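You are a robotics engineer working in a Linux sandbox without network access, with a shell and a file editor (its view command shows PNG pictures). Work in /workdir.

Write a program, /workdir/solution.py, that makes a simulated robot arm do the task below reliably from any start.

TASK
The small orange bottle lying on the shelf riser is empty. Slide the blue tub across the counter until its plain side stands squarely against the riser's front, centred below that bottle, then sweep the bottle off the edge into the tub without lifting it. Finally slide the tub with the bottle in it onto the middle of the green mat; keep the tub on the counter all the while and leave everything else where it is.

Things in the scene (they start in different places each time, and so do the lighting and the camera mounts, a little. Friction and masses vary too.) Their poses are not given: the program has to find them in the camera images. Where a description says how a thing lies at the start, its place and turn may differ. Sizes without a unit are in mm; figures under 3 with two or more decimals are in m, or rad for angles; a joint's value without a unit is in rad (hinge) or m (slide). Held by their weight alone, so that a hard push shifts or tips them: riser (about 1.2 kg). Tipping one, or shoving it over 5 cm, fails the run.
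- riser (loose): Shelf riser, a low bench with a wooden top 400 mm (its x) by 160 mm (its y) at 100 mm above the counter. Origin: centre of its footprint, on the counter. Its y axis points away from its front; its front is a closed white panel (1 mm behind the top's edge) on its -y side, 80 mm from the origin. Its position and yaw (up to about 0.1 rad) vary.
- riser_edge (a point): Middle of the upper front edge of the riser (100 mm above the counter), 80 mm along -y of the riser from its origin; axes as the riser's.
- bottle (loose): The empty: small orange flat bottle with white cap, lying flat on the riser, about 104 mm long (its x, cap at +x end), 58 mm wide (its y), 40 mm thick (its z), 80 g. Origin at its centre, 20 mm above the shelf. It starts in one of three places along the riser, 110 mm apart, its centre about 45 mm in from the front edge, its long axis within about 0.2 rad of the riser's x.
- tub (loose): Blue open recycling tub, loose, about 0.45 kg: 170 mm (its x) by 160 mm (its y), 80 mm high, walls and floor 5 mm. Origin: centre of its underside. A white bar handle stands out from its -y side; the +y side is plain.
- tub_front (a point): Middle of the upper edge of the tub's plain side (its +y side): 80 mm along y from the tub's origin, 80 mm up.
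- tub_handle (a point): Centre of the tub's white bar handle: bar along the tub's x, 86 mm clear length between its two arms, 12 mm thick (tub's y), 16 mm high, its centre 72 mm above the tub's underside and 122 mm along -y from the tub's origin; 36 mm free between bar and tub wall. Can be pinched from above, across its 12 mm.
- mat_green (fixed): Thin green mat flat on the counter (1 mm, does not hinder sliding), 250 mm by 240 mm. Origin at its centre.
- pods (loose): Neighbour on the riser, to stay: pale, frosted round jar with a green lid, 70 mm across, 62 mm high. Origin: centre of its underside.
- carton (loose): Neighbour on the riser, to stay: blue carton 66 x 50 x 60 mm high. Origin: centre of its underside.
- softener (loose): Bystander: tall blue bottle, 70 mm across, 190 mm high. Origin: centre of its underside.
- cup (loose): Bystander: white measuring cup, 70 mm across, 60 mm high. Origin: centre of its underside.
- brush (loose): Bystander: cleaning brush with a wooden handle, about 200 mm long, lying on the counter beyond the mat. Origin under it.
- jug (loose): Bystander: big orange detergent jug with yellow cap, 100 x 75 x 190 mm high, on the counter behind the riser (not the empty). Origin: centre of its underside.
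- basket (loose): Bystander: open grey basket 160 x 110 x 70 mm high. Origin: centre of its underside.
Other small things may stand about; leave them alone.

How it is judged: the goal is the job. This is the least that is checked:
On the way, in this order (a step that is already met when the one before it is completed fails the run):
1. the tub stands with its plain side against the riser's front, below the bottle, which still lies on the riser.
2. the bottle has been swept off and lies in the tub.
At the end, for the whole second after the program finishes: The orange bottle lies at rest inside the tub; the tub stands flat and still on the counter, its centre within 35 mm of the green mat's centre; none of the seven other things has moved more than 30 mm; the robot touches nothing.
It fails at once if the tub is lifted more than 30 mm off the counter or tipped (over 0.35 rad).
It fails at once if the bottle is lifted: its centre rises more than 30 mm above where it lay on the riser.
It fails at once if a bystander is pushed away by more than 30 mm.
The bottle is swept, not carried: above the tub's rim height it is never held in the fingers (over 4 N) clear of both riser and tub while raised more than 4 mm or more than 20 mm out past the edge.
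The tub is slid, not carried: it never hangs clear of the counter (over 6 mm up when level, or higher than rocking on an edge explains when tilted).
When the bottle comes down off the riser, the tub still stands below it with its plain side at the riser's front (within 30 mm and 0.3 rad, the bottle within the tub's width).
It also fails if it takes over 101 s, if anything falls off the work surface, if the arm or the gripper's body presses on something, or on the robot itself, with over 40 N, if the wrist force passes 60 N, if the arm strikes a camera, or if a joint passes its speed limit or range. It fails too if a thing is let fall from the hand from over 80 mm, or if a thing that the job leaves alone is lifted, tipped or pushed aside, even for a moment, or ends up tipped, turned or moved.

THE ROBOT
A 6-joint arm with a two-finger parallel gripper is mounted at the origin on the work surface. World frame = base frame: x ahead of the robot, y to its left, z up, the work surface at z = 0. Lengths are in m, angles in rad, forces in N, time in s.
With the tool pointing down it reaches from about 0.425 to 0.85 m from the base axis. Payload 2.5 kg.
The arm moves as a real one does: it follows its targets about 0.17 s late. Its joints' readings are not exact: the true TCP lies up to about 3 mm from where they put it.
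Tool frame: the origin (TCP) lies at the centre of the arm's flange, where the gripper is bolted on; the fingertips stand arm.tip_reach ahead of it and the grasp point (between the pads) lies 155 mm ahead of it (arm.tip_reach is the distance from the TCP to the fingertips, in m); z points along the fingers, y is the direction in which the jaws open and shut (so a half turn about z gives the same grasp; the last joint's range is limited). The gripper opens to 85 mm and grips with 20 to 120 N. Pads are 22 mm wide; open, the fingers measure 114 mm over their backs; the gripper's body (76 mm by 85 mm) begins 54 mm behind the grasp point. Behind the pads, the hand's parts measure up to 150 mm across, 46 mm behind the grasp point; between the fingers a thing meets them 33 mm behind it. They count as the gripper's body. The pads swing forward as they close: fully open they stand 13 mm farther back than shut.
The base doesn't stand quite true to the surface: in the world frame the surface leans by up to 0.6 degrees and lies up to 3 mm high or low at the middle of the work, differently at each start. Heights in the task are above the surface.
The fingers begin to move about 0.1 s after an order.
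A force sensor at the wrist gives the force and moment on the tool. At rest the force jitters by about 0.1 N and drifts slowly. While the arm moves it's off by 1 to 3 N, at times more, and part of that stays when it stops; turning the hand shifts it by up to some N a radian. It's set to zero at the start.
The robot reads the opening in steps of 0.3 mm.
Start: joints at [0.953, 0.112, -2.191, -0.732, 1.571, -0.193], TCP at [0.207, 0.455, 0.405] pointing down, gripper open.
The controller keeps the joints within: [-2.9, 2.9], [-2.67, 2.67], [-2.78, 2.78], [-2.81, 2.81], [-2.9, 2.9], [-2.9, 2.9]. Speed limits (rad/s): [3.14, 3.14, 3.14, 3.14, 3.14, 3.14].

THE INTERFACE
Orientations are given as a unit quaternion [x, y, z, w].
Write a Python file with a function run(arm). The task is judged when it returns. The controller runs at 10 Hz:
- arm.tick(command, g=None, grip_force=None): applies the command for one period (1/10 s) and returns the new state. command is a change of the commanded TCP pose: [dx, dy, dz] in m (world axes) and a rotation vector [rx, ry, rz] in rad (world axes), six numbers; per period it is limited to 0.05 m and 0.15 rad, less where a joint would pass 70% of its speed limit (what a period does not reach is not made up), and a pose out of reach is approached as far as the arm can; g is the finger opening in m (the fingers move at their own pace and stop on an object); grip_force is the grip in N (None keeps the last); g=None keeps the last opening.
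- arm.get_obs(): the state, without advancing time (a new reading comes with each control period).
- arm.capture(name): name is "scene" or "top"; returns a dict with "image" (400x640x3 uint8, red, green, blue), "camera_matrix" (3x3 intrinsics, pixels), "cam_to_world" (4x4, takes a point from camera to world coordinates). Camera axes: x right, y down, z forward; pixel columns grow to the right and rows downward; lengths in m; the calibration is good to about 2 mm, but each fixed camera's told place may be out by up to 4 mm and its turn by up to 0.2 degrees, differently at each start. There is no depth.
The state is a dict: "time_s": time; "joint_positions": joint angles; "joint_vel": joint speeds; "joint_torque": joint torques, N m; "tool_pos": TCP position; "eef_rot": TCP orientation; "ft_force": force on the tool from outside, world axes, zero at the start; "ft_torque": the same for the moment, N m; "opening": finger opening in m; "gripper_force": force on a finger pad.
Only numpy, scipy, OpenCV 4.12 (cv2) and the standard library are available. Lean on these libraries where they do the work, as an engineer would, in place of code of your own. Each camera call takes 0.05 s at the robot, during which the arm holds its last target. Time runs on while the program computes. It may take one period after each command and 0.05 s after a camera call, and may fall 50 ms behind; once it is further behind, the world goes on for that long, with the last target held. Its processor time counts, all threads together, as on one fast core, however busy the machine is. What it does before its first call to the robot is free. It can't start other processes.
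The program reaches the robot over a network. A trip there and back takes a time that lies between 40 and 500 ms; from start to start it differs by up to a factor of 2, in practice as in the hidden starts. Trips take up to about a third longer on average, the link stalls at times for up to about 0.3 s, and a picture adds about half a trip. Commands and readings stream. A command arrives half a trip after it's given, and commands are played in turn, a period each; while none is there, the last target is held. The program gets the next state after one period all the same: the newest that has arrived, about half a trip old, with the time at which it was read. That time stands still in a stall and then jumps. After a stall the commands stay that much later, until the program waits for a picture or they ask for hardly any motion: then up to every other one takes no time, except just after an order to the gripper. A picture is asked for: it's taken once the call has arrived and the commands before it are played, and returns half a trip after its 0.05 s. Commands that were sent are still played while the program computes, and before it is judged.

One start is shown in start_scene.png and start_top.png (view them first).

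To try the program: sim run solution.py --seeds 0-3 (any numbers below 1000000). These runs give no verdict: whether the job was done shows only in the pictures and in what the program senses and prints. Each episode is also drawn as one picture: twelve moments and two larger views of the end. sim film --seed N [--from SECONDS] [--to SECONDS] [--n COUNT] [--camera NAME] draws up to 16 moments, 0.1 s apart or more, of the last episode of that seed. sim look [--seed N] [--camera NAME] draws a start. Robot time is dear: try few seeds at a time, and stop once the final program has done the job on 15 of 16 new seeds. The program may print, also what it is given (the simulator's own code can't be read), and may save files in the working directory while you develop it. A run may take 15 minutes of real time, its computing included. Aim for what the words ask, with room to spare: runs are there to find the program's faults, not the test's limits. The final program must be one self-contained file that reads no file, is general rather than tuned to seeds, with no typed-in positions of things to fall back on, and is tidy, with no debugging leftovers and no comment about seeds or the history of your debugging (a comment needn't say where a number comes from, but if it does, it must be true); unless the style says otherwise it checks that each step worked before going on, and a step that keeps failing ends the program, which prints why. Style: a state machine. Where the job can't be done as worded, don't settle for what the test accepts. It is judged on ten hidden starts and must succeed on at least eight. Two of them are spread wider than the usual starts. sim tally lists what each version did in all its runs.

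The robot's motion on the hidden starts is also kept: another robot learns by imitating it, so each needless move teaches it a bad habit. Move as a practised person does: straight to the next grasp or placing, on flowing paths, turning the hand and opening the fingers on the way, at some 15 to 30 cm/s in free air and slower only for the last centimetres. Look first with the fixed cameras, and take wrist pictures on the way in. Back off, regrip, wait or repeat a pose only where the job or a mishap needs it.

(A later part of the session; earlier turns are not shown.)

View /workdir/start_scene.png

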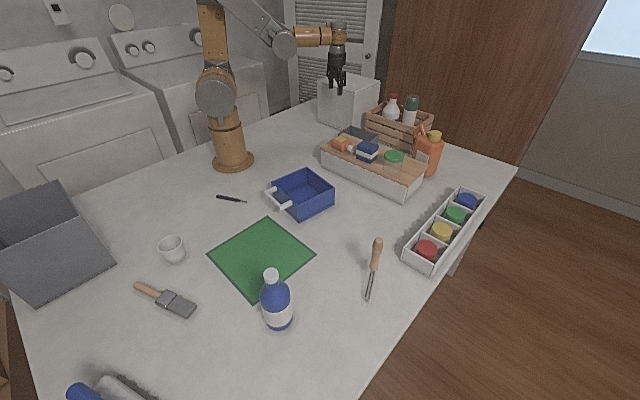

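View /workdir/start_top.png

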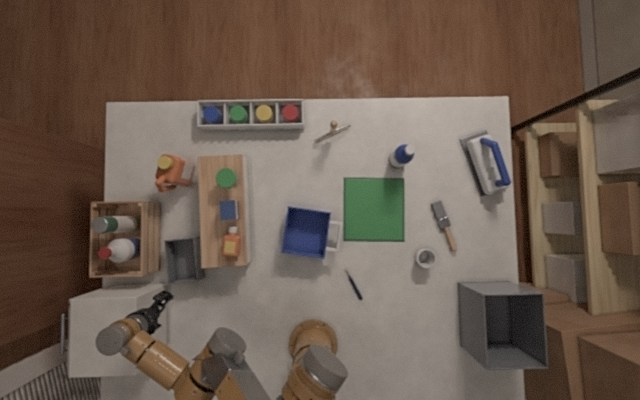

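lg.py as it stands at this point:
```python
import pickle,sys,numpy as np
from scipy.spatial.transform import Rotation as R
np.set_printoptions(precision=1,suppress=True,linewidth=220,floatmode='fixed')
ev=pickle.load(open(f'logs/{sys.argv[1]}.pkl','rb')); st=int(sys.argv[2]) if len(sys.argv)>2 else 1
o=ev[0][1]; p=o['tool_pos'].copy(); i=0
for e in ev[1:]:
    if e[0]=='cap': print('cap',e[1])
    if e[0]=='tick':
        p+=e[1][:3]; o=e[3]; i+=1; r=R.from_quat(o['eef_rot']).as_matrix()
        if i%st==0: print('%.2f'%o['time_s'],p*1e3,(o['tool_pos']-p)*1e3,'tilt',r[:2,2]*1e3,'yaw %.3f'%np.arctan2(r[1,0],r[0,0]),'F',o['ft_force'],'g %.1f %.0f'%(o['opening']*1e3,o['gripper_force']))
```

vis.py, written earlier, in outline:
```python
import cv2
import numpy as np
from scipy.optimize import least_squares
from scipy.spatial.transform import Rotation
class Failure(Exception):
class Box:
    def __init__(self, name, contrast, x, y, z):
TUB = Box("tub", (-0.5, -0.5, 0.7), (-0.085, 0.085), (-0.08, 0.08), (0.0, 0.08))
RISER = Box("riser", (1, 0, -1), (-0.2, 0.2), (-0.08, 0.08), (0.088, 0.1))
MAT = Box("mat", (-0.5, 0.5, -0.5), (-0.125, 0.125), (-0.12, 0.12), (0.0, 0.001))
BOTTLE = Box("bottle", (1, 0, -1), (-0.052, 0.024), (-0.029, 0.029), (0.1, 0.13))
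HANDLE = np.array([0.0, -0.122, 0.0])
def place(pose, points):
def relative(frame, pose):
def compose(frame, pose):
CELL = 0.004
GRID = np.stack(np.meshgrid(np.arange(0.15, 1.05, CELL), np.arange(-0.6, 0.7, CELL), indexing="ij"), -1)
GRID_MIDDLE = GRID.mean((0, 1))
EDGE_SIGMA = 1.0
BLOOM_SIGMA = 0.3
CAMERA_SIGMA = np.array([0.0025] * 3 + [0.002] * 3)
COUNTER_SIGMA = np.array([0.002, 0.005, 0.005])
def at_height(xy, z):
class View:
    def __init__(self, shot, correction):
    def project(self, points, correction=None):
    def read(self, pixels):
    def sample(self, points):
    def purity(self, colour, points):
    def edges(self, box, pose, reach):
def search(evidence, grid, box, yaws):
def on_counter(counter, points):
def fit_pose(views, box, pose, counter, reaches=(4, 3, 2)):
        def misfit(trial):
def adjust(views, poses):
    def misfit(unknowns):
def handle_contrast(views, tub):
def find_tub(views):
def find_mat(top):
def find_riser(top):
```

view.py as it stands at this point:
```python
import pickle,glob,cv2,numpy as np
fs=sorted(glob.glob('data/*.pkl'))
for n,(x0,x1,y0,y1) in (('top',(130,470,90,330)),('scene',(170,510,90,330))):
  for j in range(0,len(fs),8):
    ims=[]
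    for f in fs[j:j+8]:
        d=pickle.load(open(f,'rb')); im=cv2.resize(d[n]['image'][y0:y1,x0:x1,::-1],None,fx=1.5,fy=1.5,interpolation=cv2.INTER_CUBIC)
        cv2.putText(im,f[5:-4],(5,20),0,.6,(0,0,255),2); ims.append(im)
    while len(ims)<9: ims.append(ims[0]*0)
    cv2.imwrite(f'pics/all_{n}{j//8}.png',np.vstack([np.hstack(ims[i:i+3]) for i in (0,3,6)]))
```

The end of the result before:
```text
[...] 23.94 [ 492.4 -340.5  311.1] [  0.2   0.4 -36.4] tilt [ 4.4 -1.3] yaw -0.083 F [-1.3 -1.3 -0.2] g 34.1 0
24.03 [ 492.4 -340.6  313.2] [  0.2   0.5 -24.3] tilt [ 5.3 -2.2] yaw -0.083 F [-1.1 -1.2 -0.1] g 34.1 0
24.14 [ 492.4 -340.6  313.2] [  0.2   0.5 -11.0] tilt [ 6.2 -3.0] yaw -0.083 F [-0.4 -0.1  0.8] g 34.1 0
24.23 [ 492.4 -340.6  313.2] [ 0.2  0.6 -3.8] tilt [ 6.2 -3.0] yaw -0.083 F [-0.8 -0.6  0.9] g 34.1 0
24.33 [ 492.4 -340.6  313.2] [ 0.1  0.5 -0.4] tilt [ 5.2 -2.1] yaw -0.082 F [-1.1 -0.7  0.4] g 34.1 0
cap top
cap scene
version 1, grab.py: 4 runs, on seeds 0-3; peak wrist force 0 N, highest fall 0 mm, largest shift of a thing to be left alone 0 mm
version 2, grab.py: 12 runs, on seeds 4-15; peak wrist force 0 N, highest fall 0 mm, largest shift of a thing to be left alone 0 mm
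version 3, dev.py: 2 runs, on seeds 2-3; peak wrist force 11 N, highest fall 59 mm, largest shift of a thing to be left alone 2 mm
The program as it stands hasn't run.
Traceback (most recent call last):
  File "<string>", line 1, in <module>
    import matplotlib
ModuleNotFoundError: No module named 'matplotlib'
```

```bash
cd /workdir; python3 lg.py 4573815 4 | cut -c1-140; cat > kin.py <<'E'
import pickle,glob,numpy as np,cv2
from scipy.optimize import least_squares
O=[e[3] for f in glob.glob('logs/*.pkl') for e in pickle.load(open(f,'rb')) if e[0]=='tick']
q=np.array([o['joint_positions'] for o in O]);p=np.array([o['tool_pos'] for o in O])
print(q.min(0),q.max(0))
r=p[:,0]*np.cos(q[:,0])+p[:,1]*np.sin(q[:,0]); s=-p[:,0]*np.sin(q[:,0])+p[:,1]*np.cos(q[:,0]); print('side',s.mean(),s.std())
def fk(v,q):
    a=[q[:,1],q[:,1]-q[:,2],q[:,1]-q[:,2]+q[:,3]]
    z=v[0]+1j*v[1]+sum((v[2+2*i]+1j*v[3+2*i])*np.exp(1j*a[i]) for i in range(3))
    return z.imag,z.real
f=least_squares(lambda v:np.r_[fk(v,q)[0]-r,fk(v,q)[1]-p[:,2],v*1e-3],np.ones(8)*.1);v=f.x;print(v.round(4),f.fun.std())
for z in(.229,.283,.33,.365,.405):
  for rr in(.34,.36,.38,.4,.425,.45,.8,.83,.85,.87,.89):
    g=lambda x:np.array([[0,x[0],x[1],np.pi/2-x[0]+x[1]]])
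    k=least_squares(lambda x:np.r_[fk(v,g(x))[0]-rr,fk(v,g(x))[1]-z],[.3,-2]); print(z,rr,g(k.x)[0,1:].round(2),round(np.abs(k.fun).max(),4),end=' | ')
  print()
rows=[]
for f in glob.glob('logs/*.pkl'):
    rows.append(np.hstack([cv2.resize(e[2]['image'][120:320,200:440,::-1],None,fx=1.8,fy=1.8) for e in pickle.load(open(f,'rb')) if e[0]=='cap' and e[1]=='top'][1:]))
cv2.imwrite('pics/z.png',np.vstack(rows))
E
python3 kin.py; sim film --seed 2 --from 14.3 --to 16.0 --n 16
```

View /workdir/pics/z.png

```text
cap top
cap scene
1.17 [227.1 423.9 401.3] [-18.5  29.2   1.4] tilt [-0.4 -0.5] yaw 1.139 F [-0.0  0.7 -0.0] g 73.1 0
1.57 [280.3 341.8 401.5] [-47.8  74.0   3.2] tilt [5.6 6.8] yaw 1.064 F [-0.6 -0.3  0.2] g 34.1 0
1.95 [337.2 254.0 401.8] [-53.1  82.9   4.4] tilt [10.4  7.9] yaw 0.903 F [ 0.5 -1.4 -0.0] g 34.1 0
2.36 [394.1 166.3 402.1] [-52.2  81.1   4.7] tilt [12.8  5.5] yaw 0.720 F [ 0.3  0.4 -0.4] g 34.1 0
2.75 [450.9  78.6 402.3] [-54.5  83.0   4.1] tilt [11.2  2.7] yaw 0.545 F [ 0.6 -0.4  0.0] g 34.1 0
3.15 [507.8  -9.2 402.6] [-54.7  83.2   3.9] tilt [10.2  0.6] yaw 0.366 F [-0.6 -0.0 -0.3] g 34.1 0
3.56 [564.6 -96.8 402.4] [-53.2  81.3   4.8] tilt [11.9 -1.5] yaw 0.185 F [-0.5 -0.2  0.3] g 34.1 0
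3.96 [ 609.1 -165.0  358.7] [-41.1  62.3  46.1] tilt [11.6 -3.0] yaw 0.008 F [ 0.2 -1.3  0.7] g 34.1 0
4.35 [ 618.9 -179.5  281.0] [-10.2  13.4  75.7] tilt [ 7.6 -2.2] yaw -0.120 F [ 0.4 -1.9 -0.2] g 34.1 0
4.76 [ 619.1 -179.5  245.6] [-0.6 -0.7 35.6] tilt [ 6.0 -1.5] yaw -0.149 F [ 0.0 -0.7 -0.9] g 34.1 0
5.16 [ 619.2 -179.5  228.1] [-0.3 -0.9 18.8] tilt [ 9.4 -3.1] yaw -0.150 F [ 0.4 -1.2 -0.0] g 34.1 0
5.57 [ 619.2 -179.5  228.1] [-0.1 -0.2  4.0] tilt [ 9.5 -3.5] yaw -0.150 F [ 0.2 -0.9 -0.0] g 34.1 0
5.96 [ 619.2 -179.5  228.1] [-0.1 -0.1  3.6] tilt [ 9.2 -3.3] yaw -0.150 F [ 0.2 -0.9 -0.1] g 22.0 0
6.37 [ 619.2 -179.5  228.1] [-0.0 -0.2  3.8] tilt [ 9.5 -4.0] yaw -0.150 F [ 0.4 -1.1  0.2] g 11.2 43
cap top
cap scene
7.43 [ 622.5 -175.2  228.1] [-3.3 -4.4  3.8] tilt [ 9.6 -4.1] yaw -0.150 F [-0.7 -0.5  2.4] g 11.2 43
7.84 [ 635.6 -145.5  228.2] [-13.2 -30.2   3.7] tilt [10.2 -4.8] yaw -0.119 F [-0.4 -2.9  0.5] g 11.2 43
8.22 [ 636.7 -123.2  228.2] [ -1.8 -25.1   3.9] tilt [10.5 -2.9] yaw -0.004 F [-0.3 -2.1  2.1] g 11.2 43
8.62 [ 636.5 -116.2  228.2] [ 0.8 -8.8  4.0] tilt [10.8 -3.1] yaw 0.020 F [ 0.2 -3.2  7.1] g 11.2 44
9.02 [ 636.5 -116.2  228.2] [ 0.7 -1.3  4.0] tilt [10.9 -3.0] yaw 0.021 F [ 0.3 -3.3  6.9] g 11.2 44
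9.43 [ 636.5 -116.2  228.2] [ 0.6 -0.5  4.0] tilt [10.8 -3.1] yaw 0.020 F [ 0.1 -3.4  7.0] g 11.2 44
cap top
cap scene
10.56 [ 636.5 -116.2  228.2] [-0.4  0.8  1.4] tilt [5.3 1.1] yaw 0.021 F [-0.4 -0.2 -1.1] g 25.7 0
10.97 [ 636.5 -116.2  238.2] [-0.1  0.6 -7.0] tilt [ 8.4 -0.6] yaw 0.020 F [ 0.1 -0.8 -0.1] g 34.1 0
11.36 [ 635.9 -113.5  315.3] [  0.5  -2.2 -67.8] tilt [ 9.1 -1.4] yaw 0.020 F [ 0.2 -0.5 -0.2] g 34.1 0
11.76 [632.8 -55.9 363.2] [  2.6 -54.7 -37.3] tilt [10.4 -2.0] yaw 0.050 F [ 0.3 -1.3 -0.3] g 34.1 0
12.16 [629.0  18.9 363.2] [  3.2 -69.6   4.8] tilt [12.6 -0.9] yaw 0.349 F [ 0.3 -0.9 -0.0] g 34.1 0
12.54 [625.2  93.7 363.3] [  3.2 -72.9   4.4] tilt [7.5 3.2] yaw 0.709 F [ 0.5 -0.7  0.1] g 34.1 0
12.95 [621.4 168.4 363.3] [  2.6 -71.3   5.9] tilt [9.1 5.9] yaw 1.094 F [0.9 0.3 0.1] g 34.1 0
13.35 [620.2 195.5 317.6] [  0.1 -25.1  49.9] tilt [7.0 8.2] yaw 1.463 F [-0.3 -0.3  2.0] g 34.1 0
13.77 [620.6 185.9 281.3] [-0.6  8.9 37.7] tilt [3.4 8.3] yaw 1.586 F [-0.8 -0.5  0.6] g 34.1 0
14.16 [621.1 158.0 281.3] [-0.7 25.7  5.4] tilt [2.2 8.9] yaw 1.590 F [-0.8  0.4 -0.0] g 34.1 0
14.56 [621.6 130.1 281.3] [-0.5 25.6  3.4] tilt [1.5 9.4] yaw 1.590 F [-0.4  0.3 -0.4] g 34.1 0
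14.96 [622.2 102.2 281.3] [-0.5 25.6  3.7] tilt [2.0 9.6] yaw 1.590 F [-0.3  0.9 -0.1] g 34.1 0
15.36 [622.6  74.3 302.7] [ -0.4  25.5 -17.9] tilt [1.8 9.3] yaw 1.590 F [-0.2  0.4  0.0] g 34.1 0
15.76 [625.3  28.5 333.2] [ -3.2  43.0 -20.8] tilt [0.5 9.6] yaw 1.580 F [-0.5  0.2 -0.8] g 34.1 0
16.15 [629.1 -23.4 333.2] [-4.3 49.2  4.1] tilt [6.3 9.0] yaw 1.247 F [-0.3  0.2 -0.5] g 34.1 0
16.57 [633.0 -75.4 333.2] [-4.2 47.2  5.8] tilt [12.0  6.2] yaw 0.781 F [ 0.4 -0.2  0.5] g 34.1 0
16.94 [ 636.1 -114.8  297.2] [-3.7 38.0 41.7] tilt [13.4  2.2] yaw 0.360 F [-0.2  0.9  0.2] g 34.1 0
17.36 [ 636.4 -116.2  253.7] [-0.2  1.5 45.2] tilt [12.7 -0.9] yaw 0.041 F [ 0.5 -1.6 -0.2] g 34.1 0
17.75 [ 636.5 -116.2  228.2] [ 0.0 -0.2 28.5] tilt [11.1 -1.7] yaw 0.020 F [ 0.5 -1.0  0.0] g 34.1 0
18.16 [ 636.5 -116.2  228.2] [-0.4 -0.2  3.8] tilt [ 8.2 -1.2] yaw 0.019 F [ 0.3 -1.1 -0.0] g 34.1 0
18.54 [ 636.5 -116.2  228.2] [-0.1 -0.3  4.0] tilt [10.3 -2.3] yaw 0.019 F [ 1.1 -0.8 -0.2] g 11.2 42
cap top
cap scene
19.63 [ 636.6 -118.7  228.2] [-0.0  2.2  3.9] tilt [10.6 -2.4] yaw 0.019 F [-1.8 -0.7  4.4] g 11.2 43
20.04 [ 631.5 -167.8  228.2] [ 5.4 46.5  3.9] tilt [12.7  0.7] yaw 0.021 F [0.0 2.5 3.2] g 11.2 43
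20.44 [ 610.0 -223.4  228.0] [19.7 50.4  3.9] tilt [10.8 -1.3] yaw 0.018 F [0.5 1.6 3.8] g 11.2 43
20.83 [ 587.5 -278.6  227.9] [21.8 51.6  3.6] tilt [10.0 -1.4] yaw 0.019 F [1.6 1.8 8.3] g 11.2 44
21.24 [ 565.0 -333.9  227.7] [20.4 50.7  3.4] tilt [ 8.6 -2.3] yaw 0.018 F [0.5 1.8 3.1] g 11.2 43
21.64 [ 543.6 -386.6  227.6] [19.5 48.2  3.2] tilt [ 8.3 -1.4] yaw 0.019 F [0.8 1.0 1.4] g 11.2 43
22.03 [ 539.8 -395.9  227.6] [3.3 8.9 2.9] tilt [ 7.9 -1.3] yaw 0.018 F [ 0.3 -0.2 -1.4] g 11.2 42
22.43 [ 539.8 -395.9  227.6] [0.0 0.5 3.0] tilt [ 8.3 -0.8] yaw 0.020 F [ 0.4  0.1 -2.9] g 11.2 42
22.84 [ 539.8 -395.9  229.7] [ 0.1 -0.3  1.7] tilt [10.0 -2.4] yaw 0.019 F [ 0.3 -0.5 -0.4] g 34.1 0
23.24 [ 539.5 -395.9  279.0] [  0.3  -0.3 -43.8] tilt [ 8.6 -0.6] yaw 0.019 F [ 0.3 -0.5 -0.7] g 34.1 0
23.65 [ 539.3 -395.9  312.6] [ -0.0   0.1 -24.4] tilt [ 9.9 -2.0] yaw 0.019 F [ 0.5 -0.6  0.3] g 34.1 0
cap top
cap scene
[-0.77742347 -0.11568508 -2.54128623 -1.65029789  1.56707354 -1.61951699] [ 0.95251278  0.87156403 -1.68425848 -0.67377233  1.58044991 -0.19246536]
side 0.09579778638279039 0.0001581838526234562
[ 3.137e-01  1.000e-04  3.540e-01 -0.000e+00  3.016e-01 -0.000e+00
  2.269e-01  5.940e-02] 2.059342692408605e-05
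0.229 0.34 [ 0.84 -2.82 -2.1 ] 0.0 | 0.229 0.36 [ 0.77 -2.76 -1.96] 0.0 | 0.229 0.38 [ 0.73 -2.69 -1.85] 0.0 | 0.229 0.4 [ 0.7  -2.63 -1.75] 0.0 | 0.229 0.425 [ 0.68 -2.54 -1.65] 0.0 | 0.229 0.45 [ 0.68 -2.46 -1.57] 0.0 | 0.229 0.8 [ 1.15 -1.01 -0.6 ] 0.0 | 0.229 0.83 [ 1.24 -0.81 -0.48] 0.0 | 0.229 0.85 [ 1.32 -0.63 -0.38] 0.0 | 0.229 0.87 [ 1.43 -0.39 -0.25] 0.0 | 0.229 0.89 [ 1.61 -0.   -0.04] 0.0079 | 
0.283 0.34 [ 0.37 -2.82 -1.62] 0.0 | 0.283 0.36 [ 0.37 -2.75 -1.55] 0.0 | 0.283 0.38 [ 0.38 -2.69 -1.49] 0.0 | 0.283 0.4 [ 0.39 -2.62 -1.44] 0.0 | 0.283 0.425 [ 0.41 -2.54 -1.38] 0.0 | 0.283 0.45 [ 0.44 -2.46 -1.32] 0.0 | 0.283 0.8 [ 1.06 -1.01 -0.5 ] 0.0 | 0.283 0.83 [ 1.16 -0.8  -0.39] 0.0 | 0.283 0.85 [ 1.24 -0.63 -0.29] 0.0 | 0.283 0.87 [ 1.35 -0.38 -0.16] 0.0 | 0.283 0.89 [1.53 0.   0.04] 0.008 | 
0.33 0.34 [-0.01 -2.76 -1.18] 0.0 | 0.33 0.36 [ 0.05 -2.7  -1.17] 0.0 | 0.33 0.38 [ 0.09 -2.64 -1.16] 0.0 | 0.33 0.4 [ 0.14 -2.58 -1.15] 0.0 | 0.33 0.425 [ 0.19 -2.5  -1.12] 0.0 | 0.33 0.45 [ 0.24 -2.42 -1.09] 0.0 | 0.33 0.8 [ 0.99 -0.99 -0.41] 0.0 | 0.33 0.83 [ 1.09 -0.77 -0.29] 0.0 | 0.33 0.85 [ 1.18 -0.59 -0.2 ] 0.0 | 0.33 0.87 [ 1.31 -0.32 -0.05] 0.0 | 0.33 0.89 [ 1.46 -0.    0.11] 0.0116 | 
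0.365 0.34 [-0.22 -2.68 -0.89] 0.0 | 0.365 0.36 [-0.14 -2.63 -0.92] 0.0 | 0.365 0.38 [-0.07 -2.58 -0.93] 0.0 | 0.365 0.4 [-0.01 -2.52 -0.94] 0.0 | 0.365 0.425 [ 0.05 -2.45 -0.94] 0.0 | 0.365 0.45 [ 0.12 -2.38 -0.93] 0.0 | 0.365 0.8 [ 0.95 -0.95 -0.33] 0.0 | 0.365 0.83 [ 1.06 -0.73 -0.21] 0.0 | 0.365 0.85 [ 1.15 -0.53 -0.11] 0.0 | 0.365 0.87 [ 1.31 -0.2   0.06] 0.0 | 0.365 0.89 [ 1.41 -0.    0.17] 0.0163 | 
0.405 0.34 [-0.38 -2.58 -0.63] 0.0 | 0.405 0.36 [-0.29 -2.54 -0.67] 0.0 | 0.405 0.38 [-0.22 -2.49 -0.7 ] 0.0 | 0.405 0.4 [-0.15 -2.44 -0.72] 0.0 | 0.405 0.425 [-0.07 -2.38 -0.74] 0.0 | 0.405 0.45 [ 0.   -2.31 -0.74] 0.0 | 0.405 0.8 [ 0.91 -0.89 -0.22] 0.0 | 0.405 0.83 [ 1.03 -0.65 -0.11] 0.0 | 0.405 0.85 [ 1.14 -0.42  0.01] 0.0 | 0.405 0.87 [1.34 0.   0.23] 0.0047 | 0.405 0.89 [1.35 0.   0.22] 0.0237 | 
picture: /workdir/pics/part_0_2.png
```

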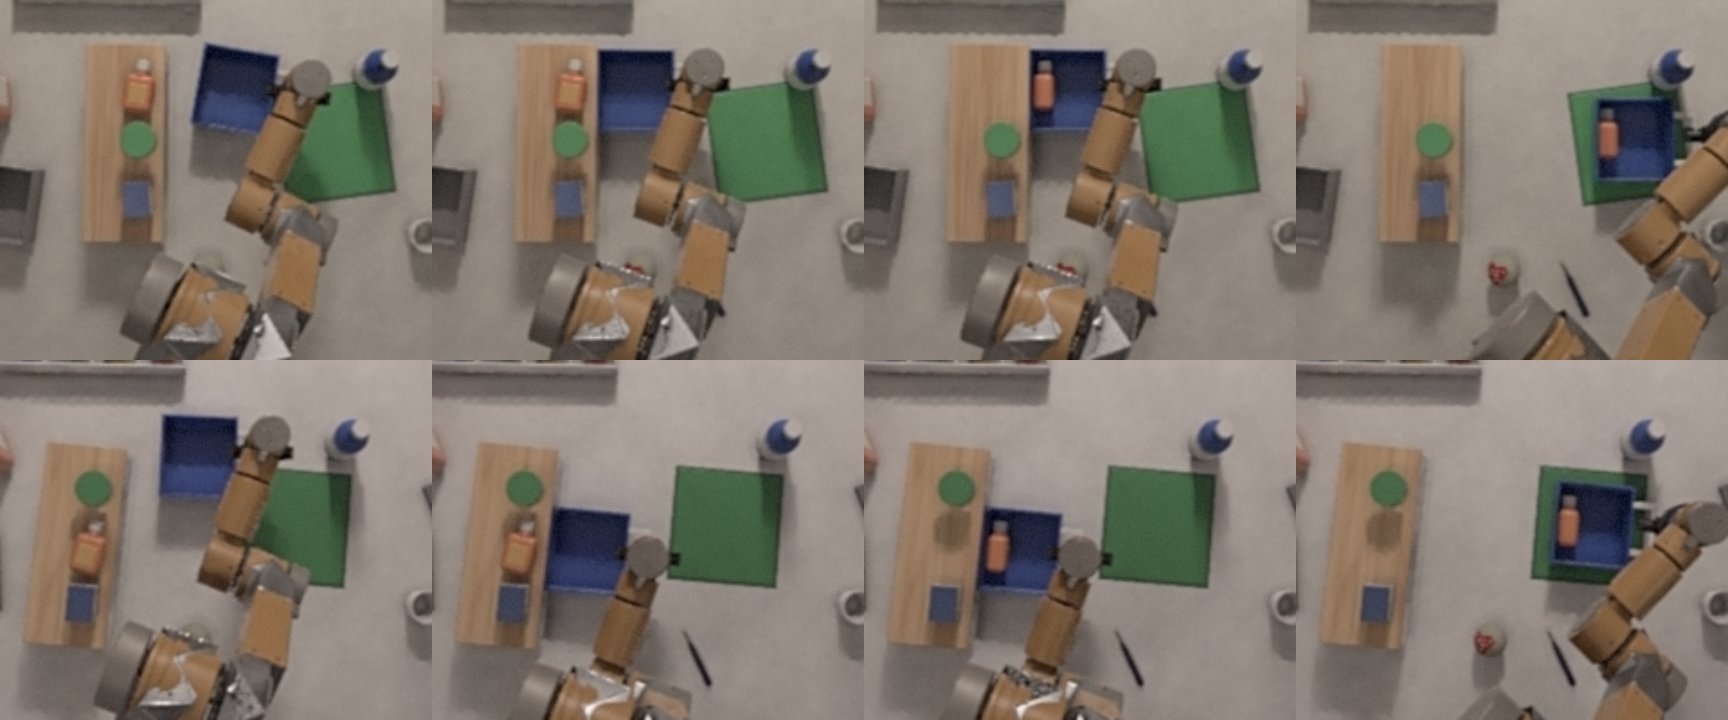

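```bash
cd /workdir; cat > t4.py <<'E'
import pickle,glob,time
from vis import *
np.set_printoptions(precision=0,suppress=True,linewidth=200)
fs=sorted(glob.glob('data/*.pkl')); ims=[]; S=[]
G=np.stack(np.meshgrid(np.arange(1.0,0.15,-.002),np.arange(.45,-.5,-.002),indexing='ij'),-1)
px=lambda p:np.stack([(.45-p[...,1])/.002,(1-p[...,0])/.002],-1).astype(np.int32)
out=np.array([[-.085,.08],[.085,.08],[.085,-.08],[.055,-.08],[.055,-.128],[-.055,-.128],[-.055,-.08],[-.085,-.08]])
for f in fs:
    d=pickle.load(open(f,'rb')); vs=[View(d[n],np.zeros(6)) for n in('top','scene')]
    Q,cn=adjust(vs,{TUB:find_tub(vs),MAT:find_mat(vs[0]),RISER:find_riser(vs[0])}); riser=Q[RISER]
    b=relative(riser,find_bottle(vs[0],riser,cn)); dock=compose(riser,np.array([b[0],-.16,0])); pre=compose(dock,np.array([0,-.04,0]))
    print(f,dock*1e3,'handle r %.3f'%np.linalg.norm(compose(dock,HANDLE)[:2]))
    im=np.clip(vs[0].sample(at_height(G,.03))*170,0,255).astype(np.uint8)[...,::-1].copy()
    goal=np.append(Q[MAT][:2],dock[2])
    for a,c,col in((Q[TUB],pre,(0,0,255)),(pre,goal,(255,255,0))):
        for s in np.linspace(0,1,5): cv2.polylines(im,[px(place(a+(c-a)*s,out))],True,col,1)
    cv2.polylines(im,[px(place(dock,out))],True,(0,255,255),1); cv2.putText(im,f[5:-4],(5,20),0,.6,(0,0,255),2)
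    ims.append(im)
cv2.imwrite('pics/z.png',np.vstack([np.hstack(ims[i:i+4]) for i in range(0,16,4)]))
E
OMP_NUM_THREADS=1 python3 t4.py
```

View /workdir/pics/z.png

View /workdir/pics/part_0_2.png

```text
data/0.pkl [639.   6.  19.] handle r 0.651
data/1.pkl [446.  72. -83.] handle r 0.438
data/2.pkl [431.  64. -98.] handle r 0.422
data/3.pkl [473. 137.  84.] handle r 0.484
data/4385684.pkl [570. 163. -56.] handle r 0.564
data/4492019.pkl [674.  26. -95.] handle r 0.669
data/4501870.pkl [508. 155. -95.] handle r 0.497
data/4554259.pkl [381. 137. -88.] handle r 0.370
data/4563543.pkl [459.  42. -46.] handle r 0.460
data/4584209.pkl [405. 151. -68.] handle r 0.398
data/4639149.pkl [486.  40.  51.] handle r 0.499
data/4717104.pkl [574. 172.  71.] handle r 0.585
data/4826067.pkl [442.  39.  56.] handle r 0.457
data/4879691.pkl [442.  58. -51.] handle r 0.440
data/4916172.pkl [531.  85. -73.] handle r 0.524
data/4932686.pkl [591. 123. -30.] handle r 0.587
```

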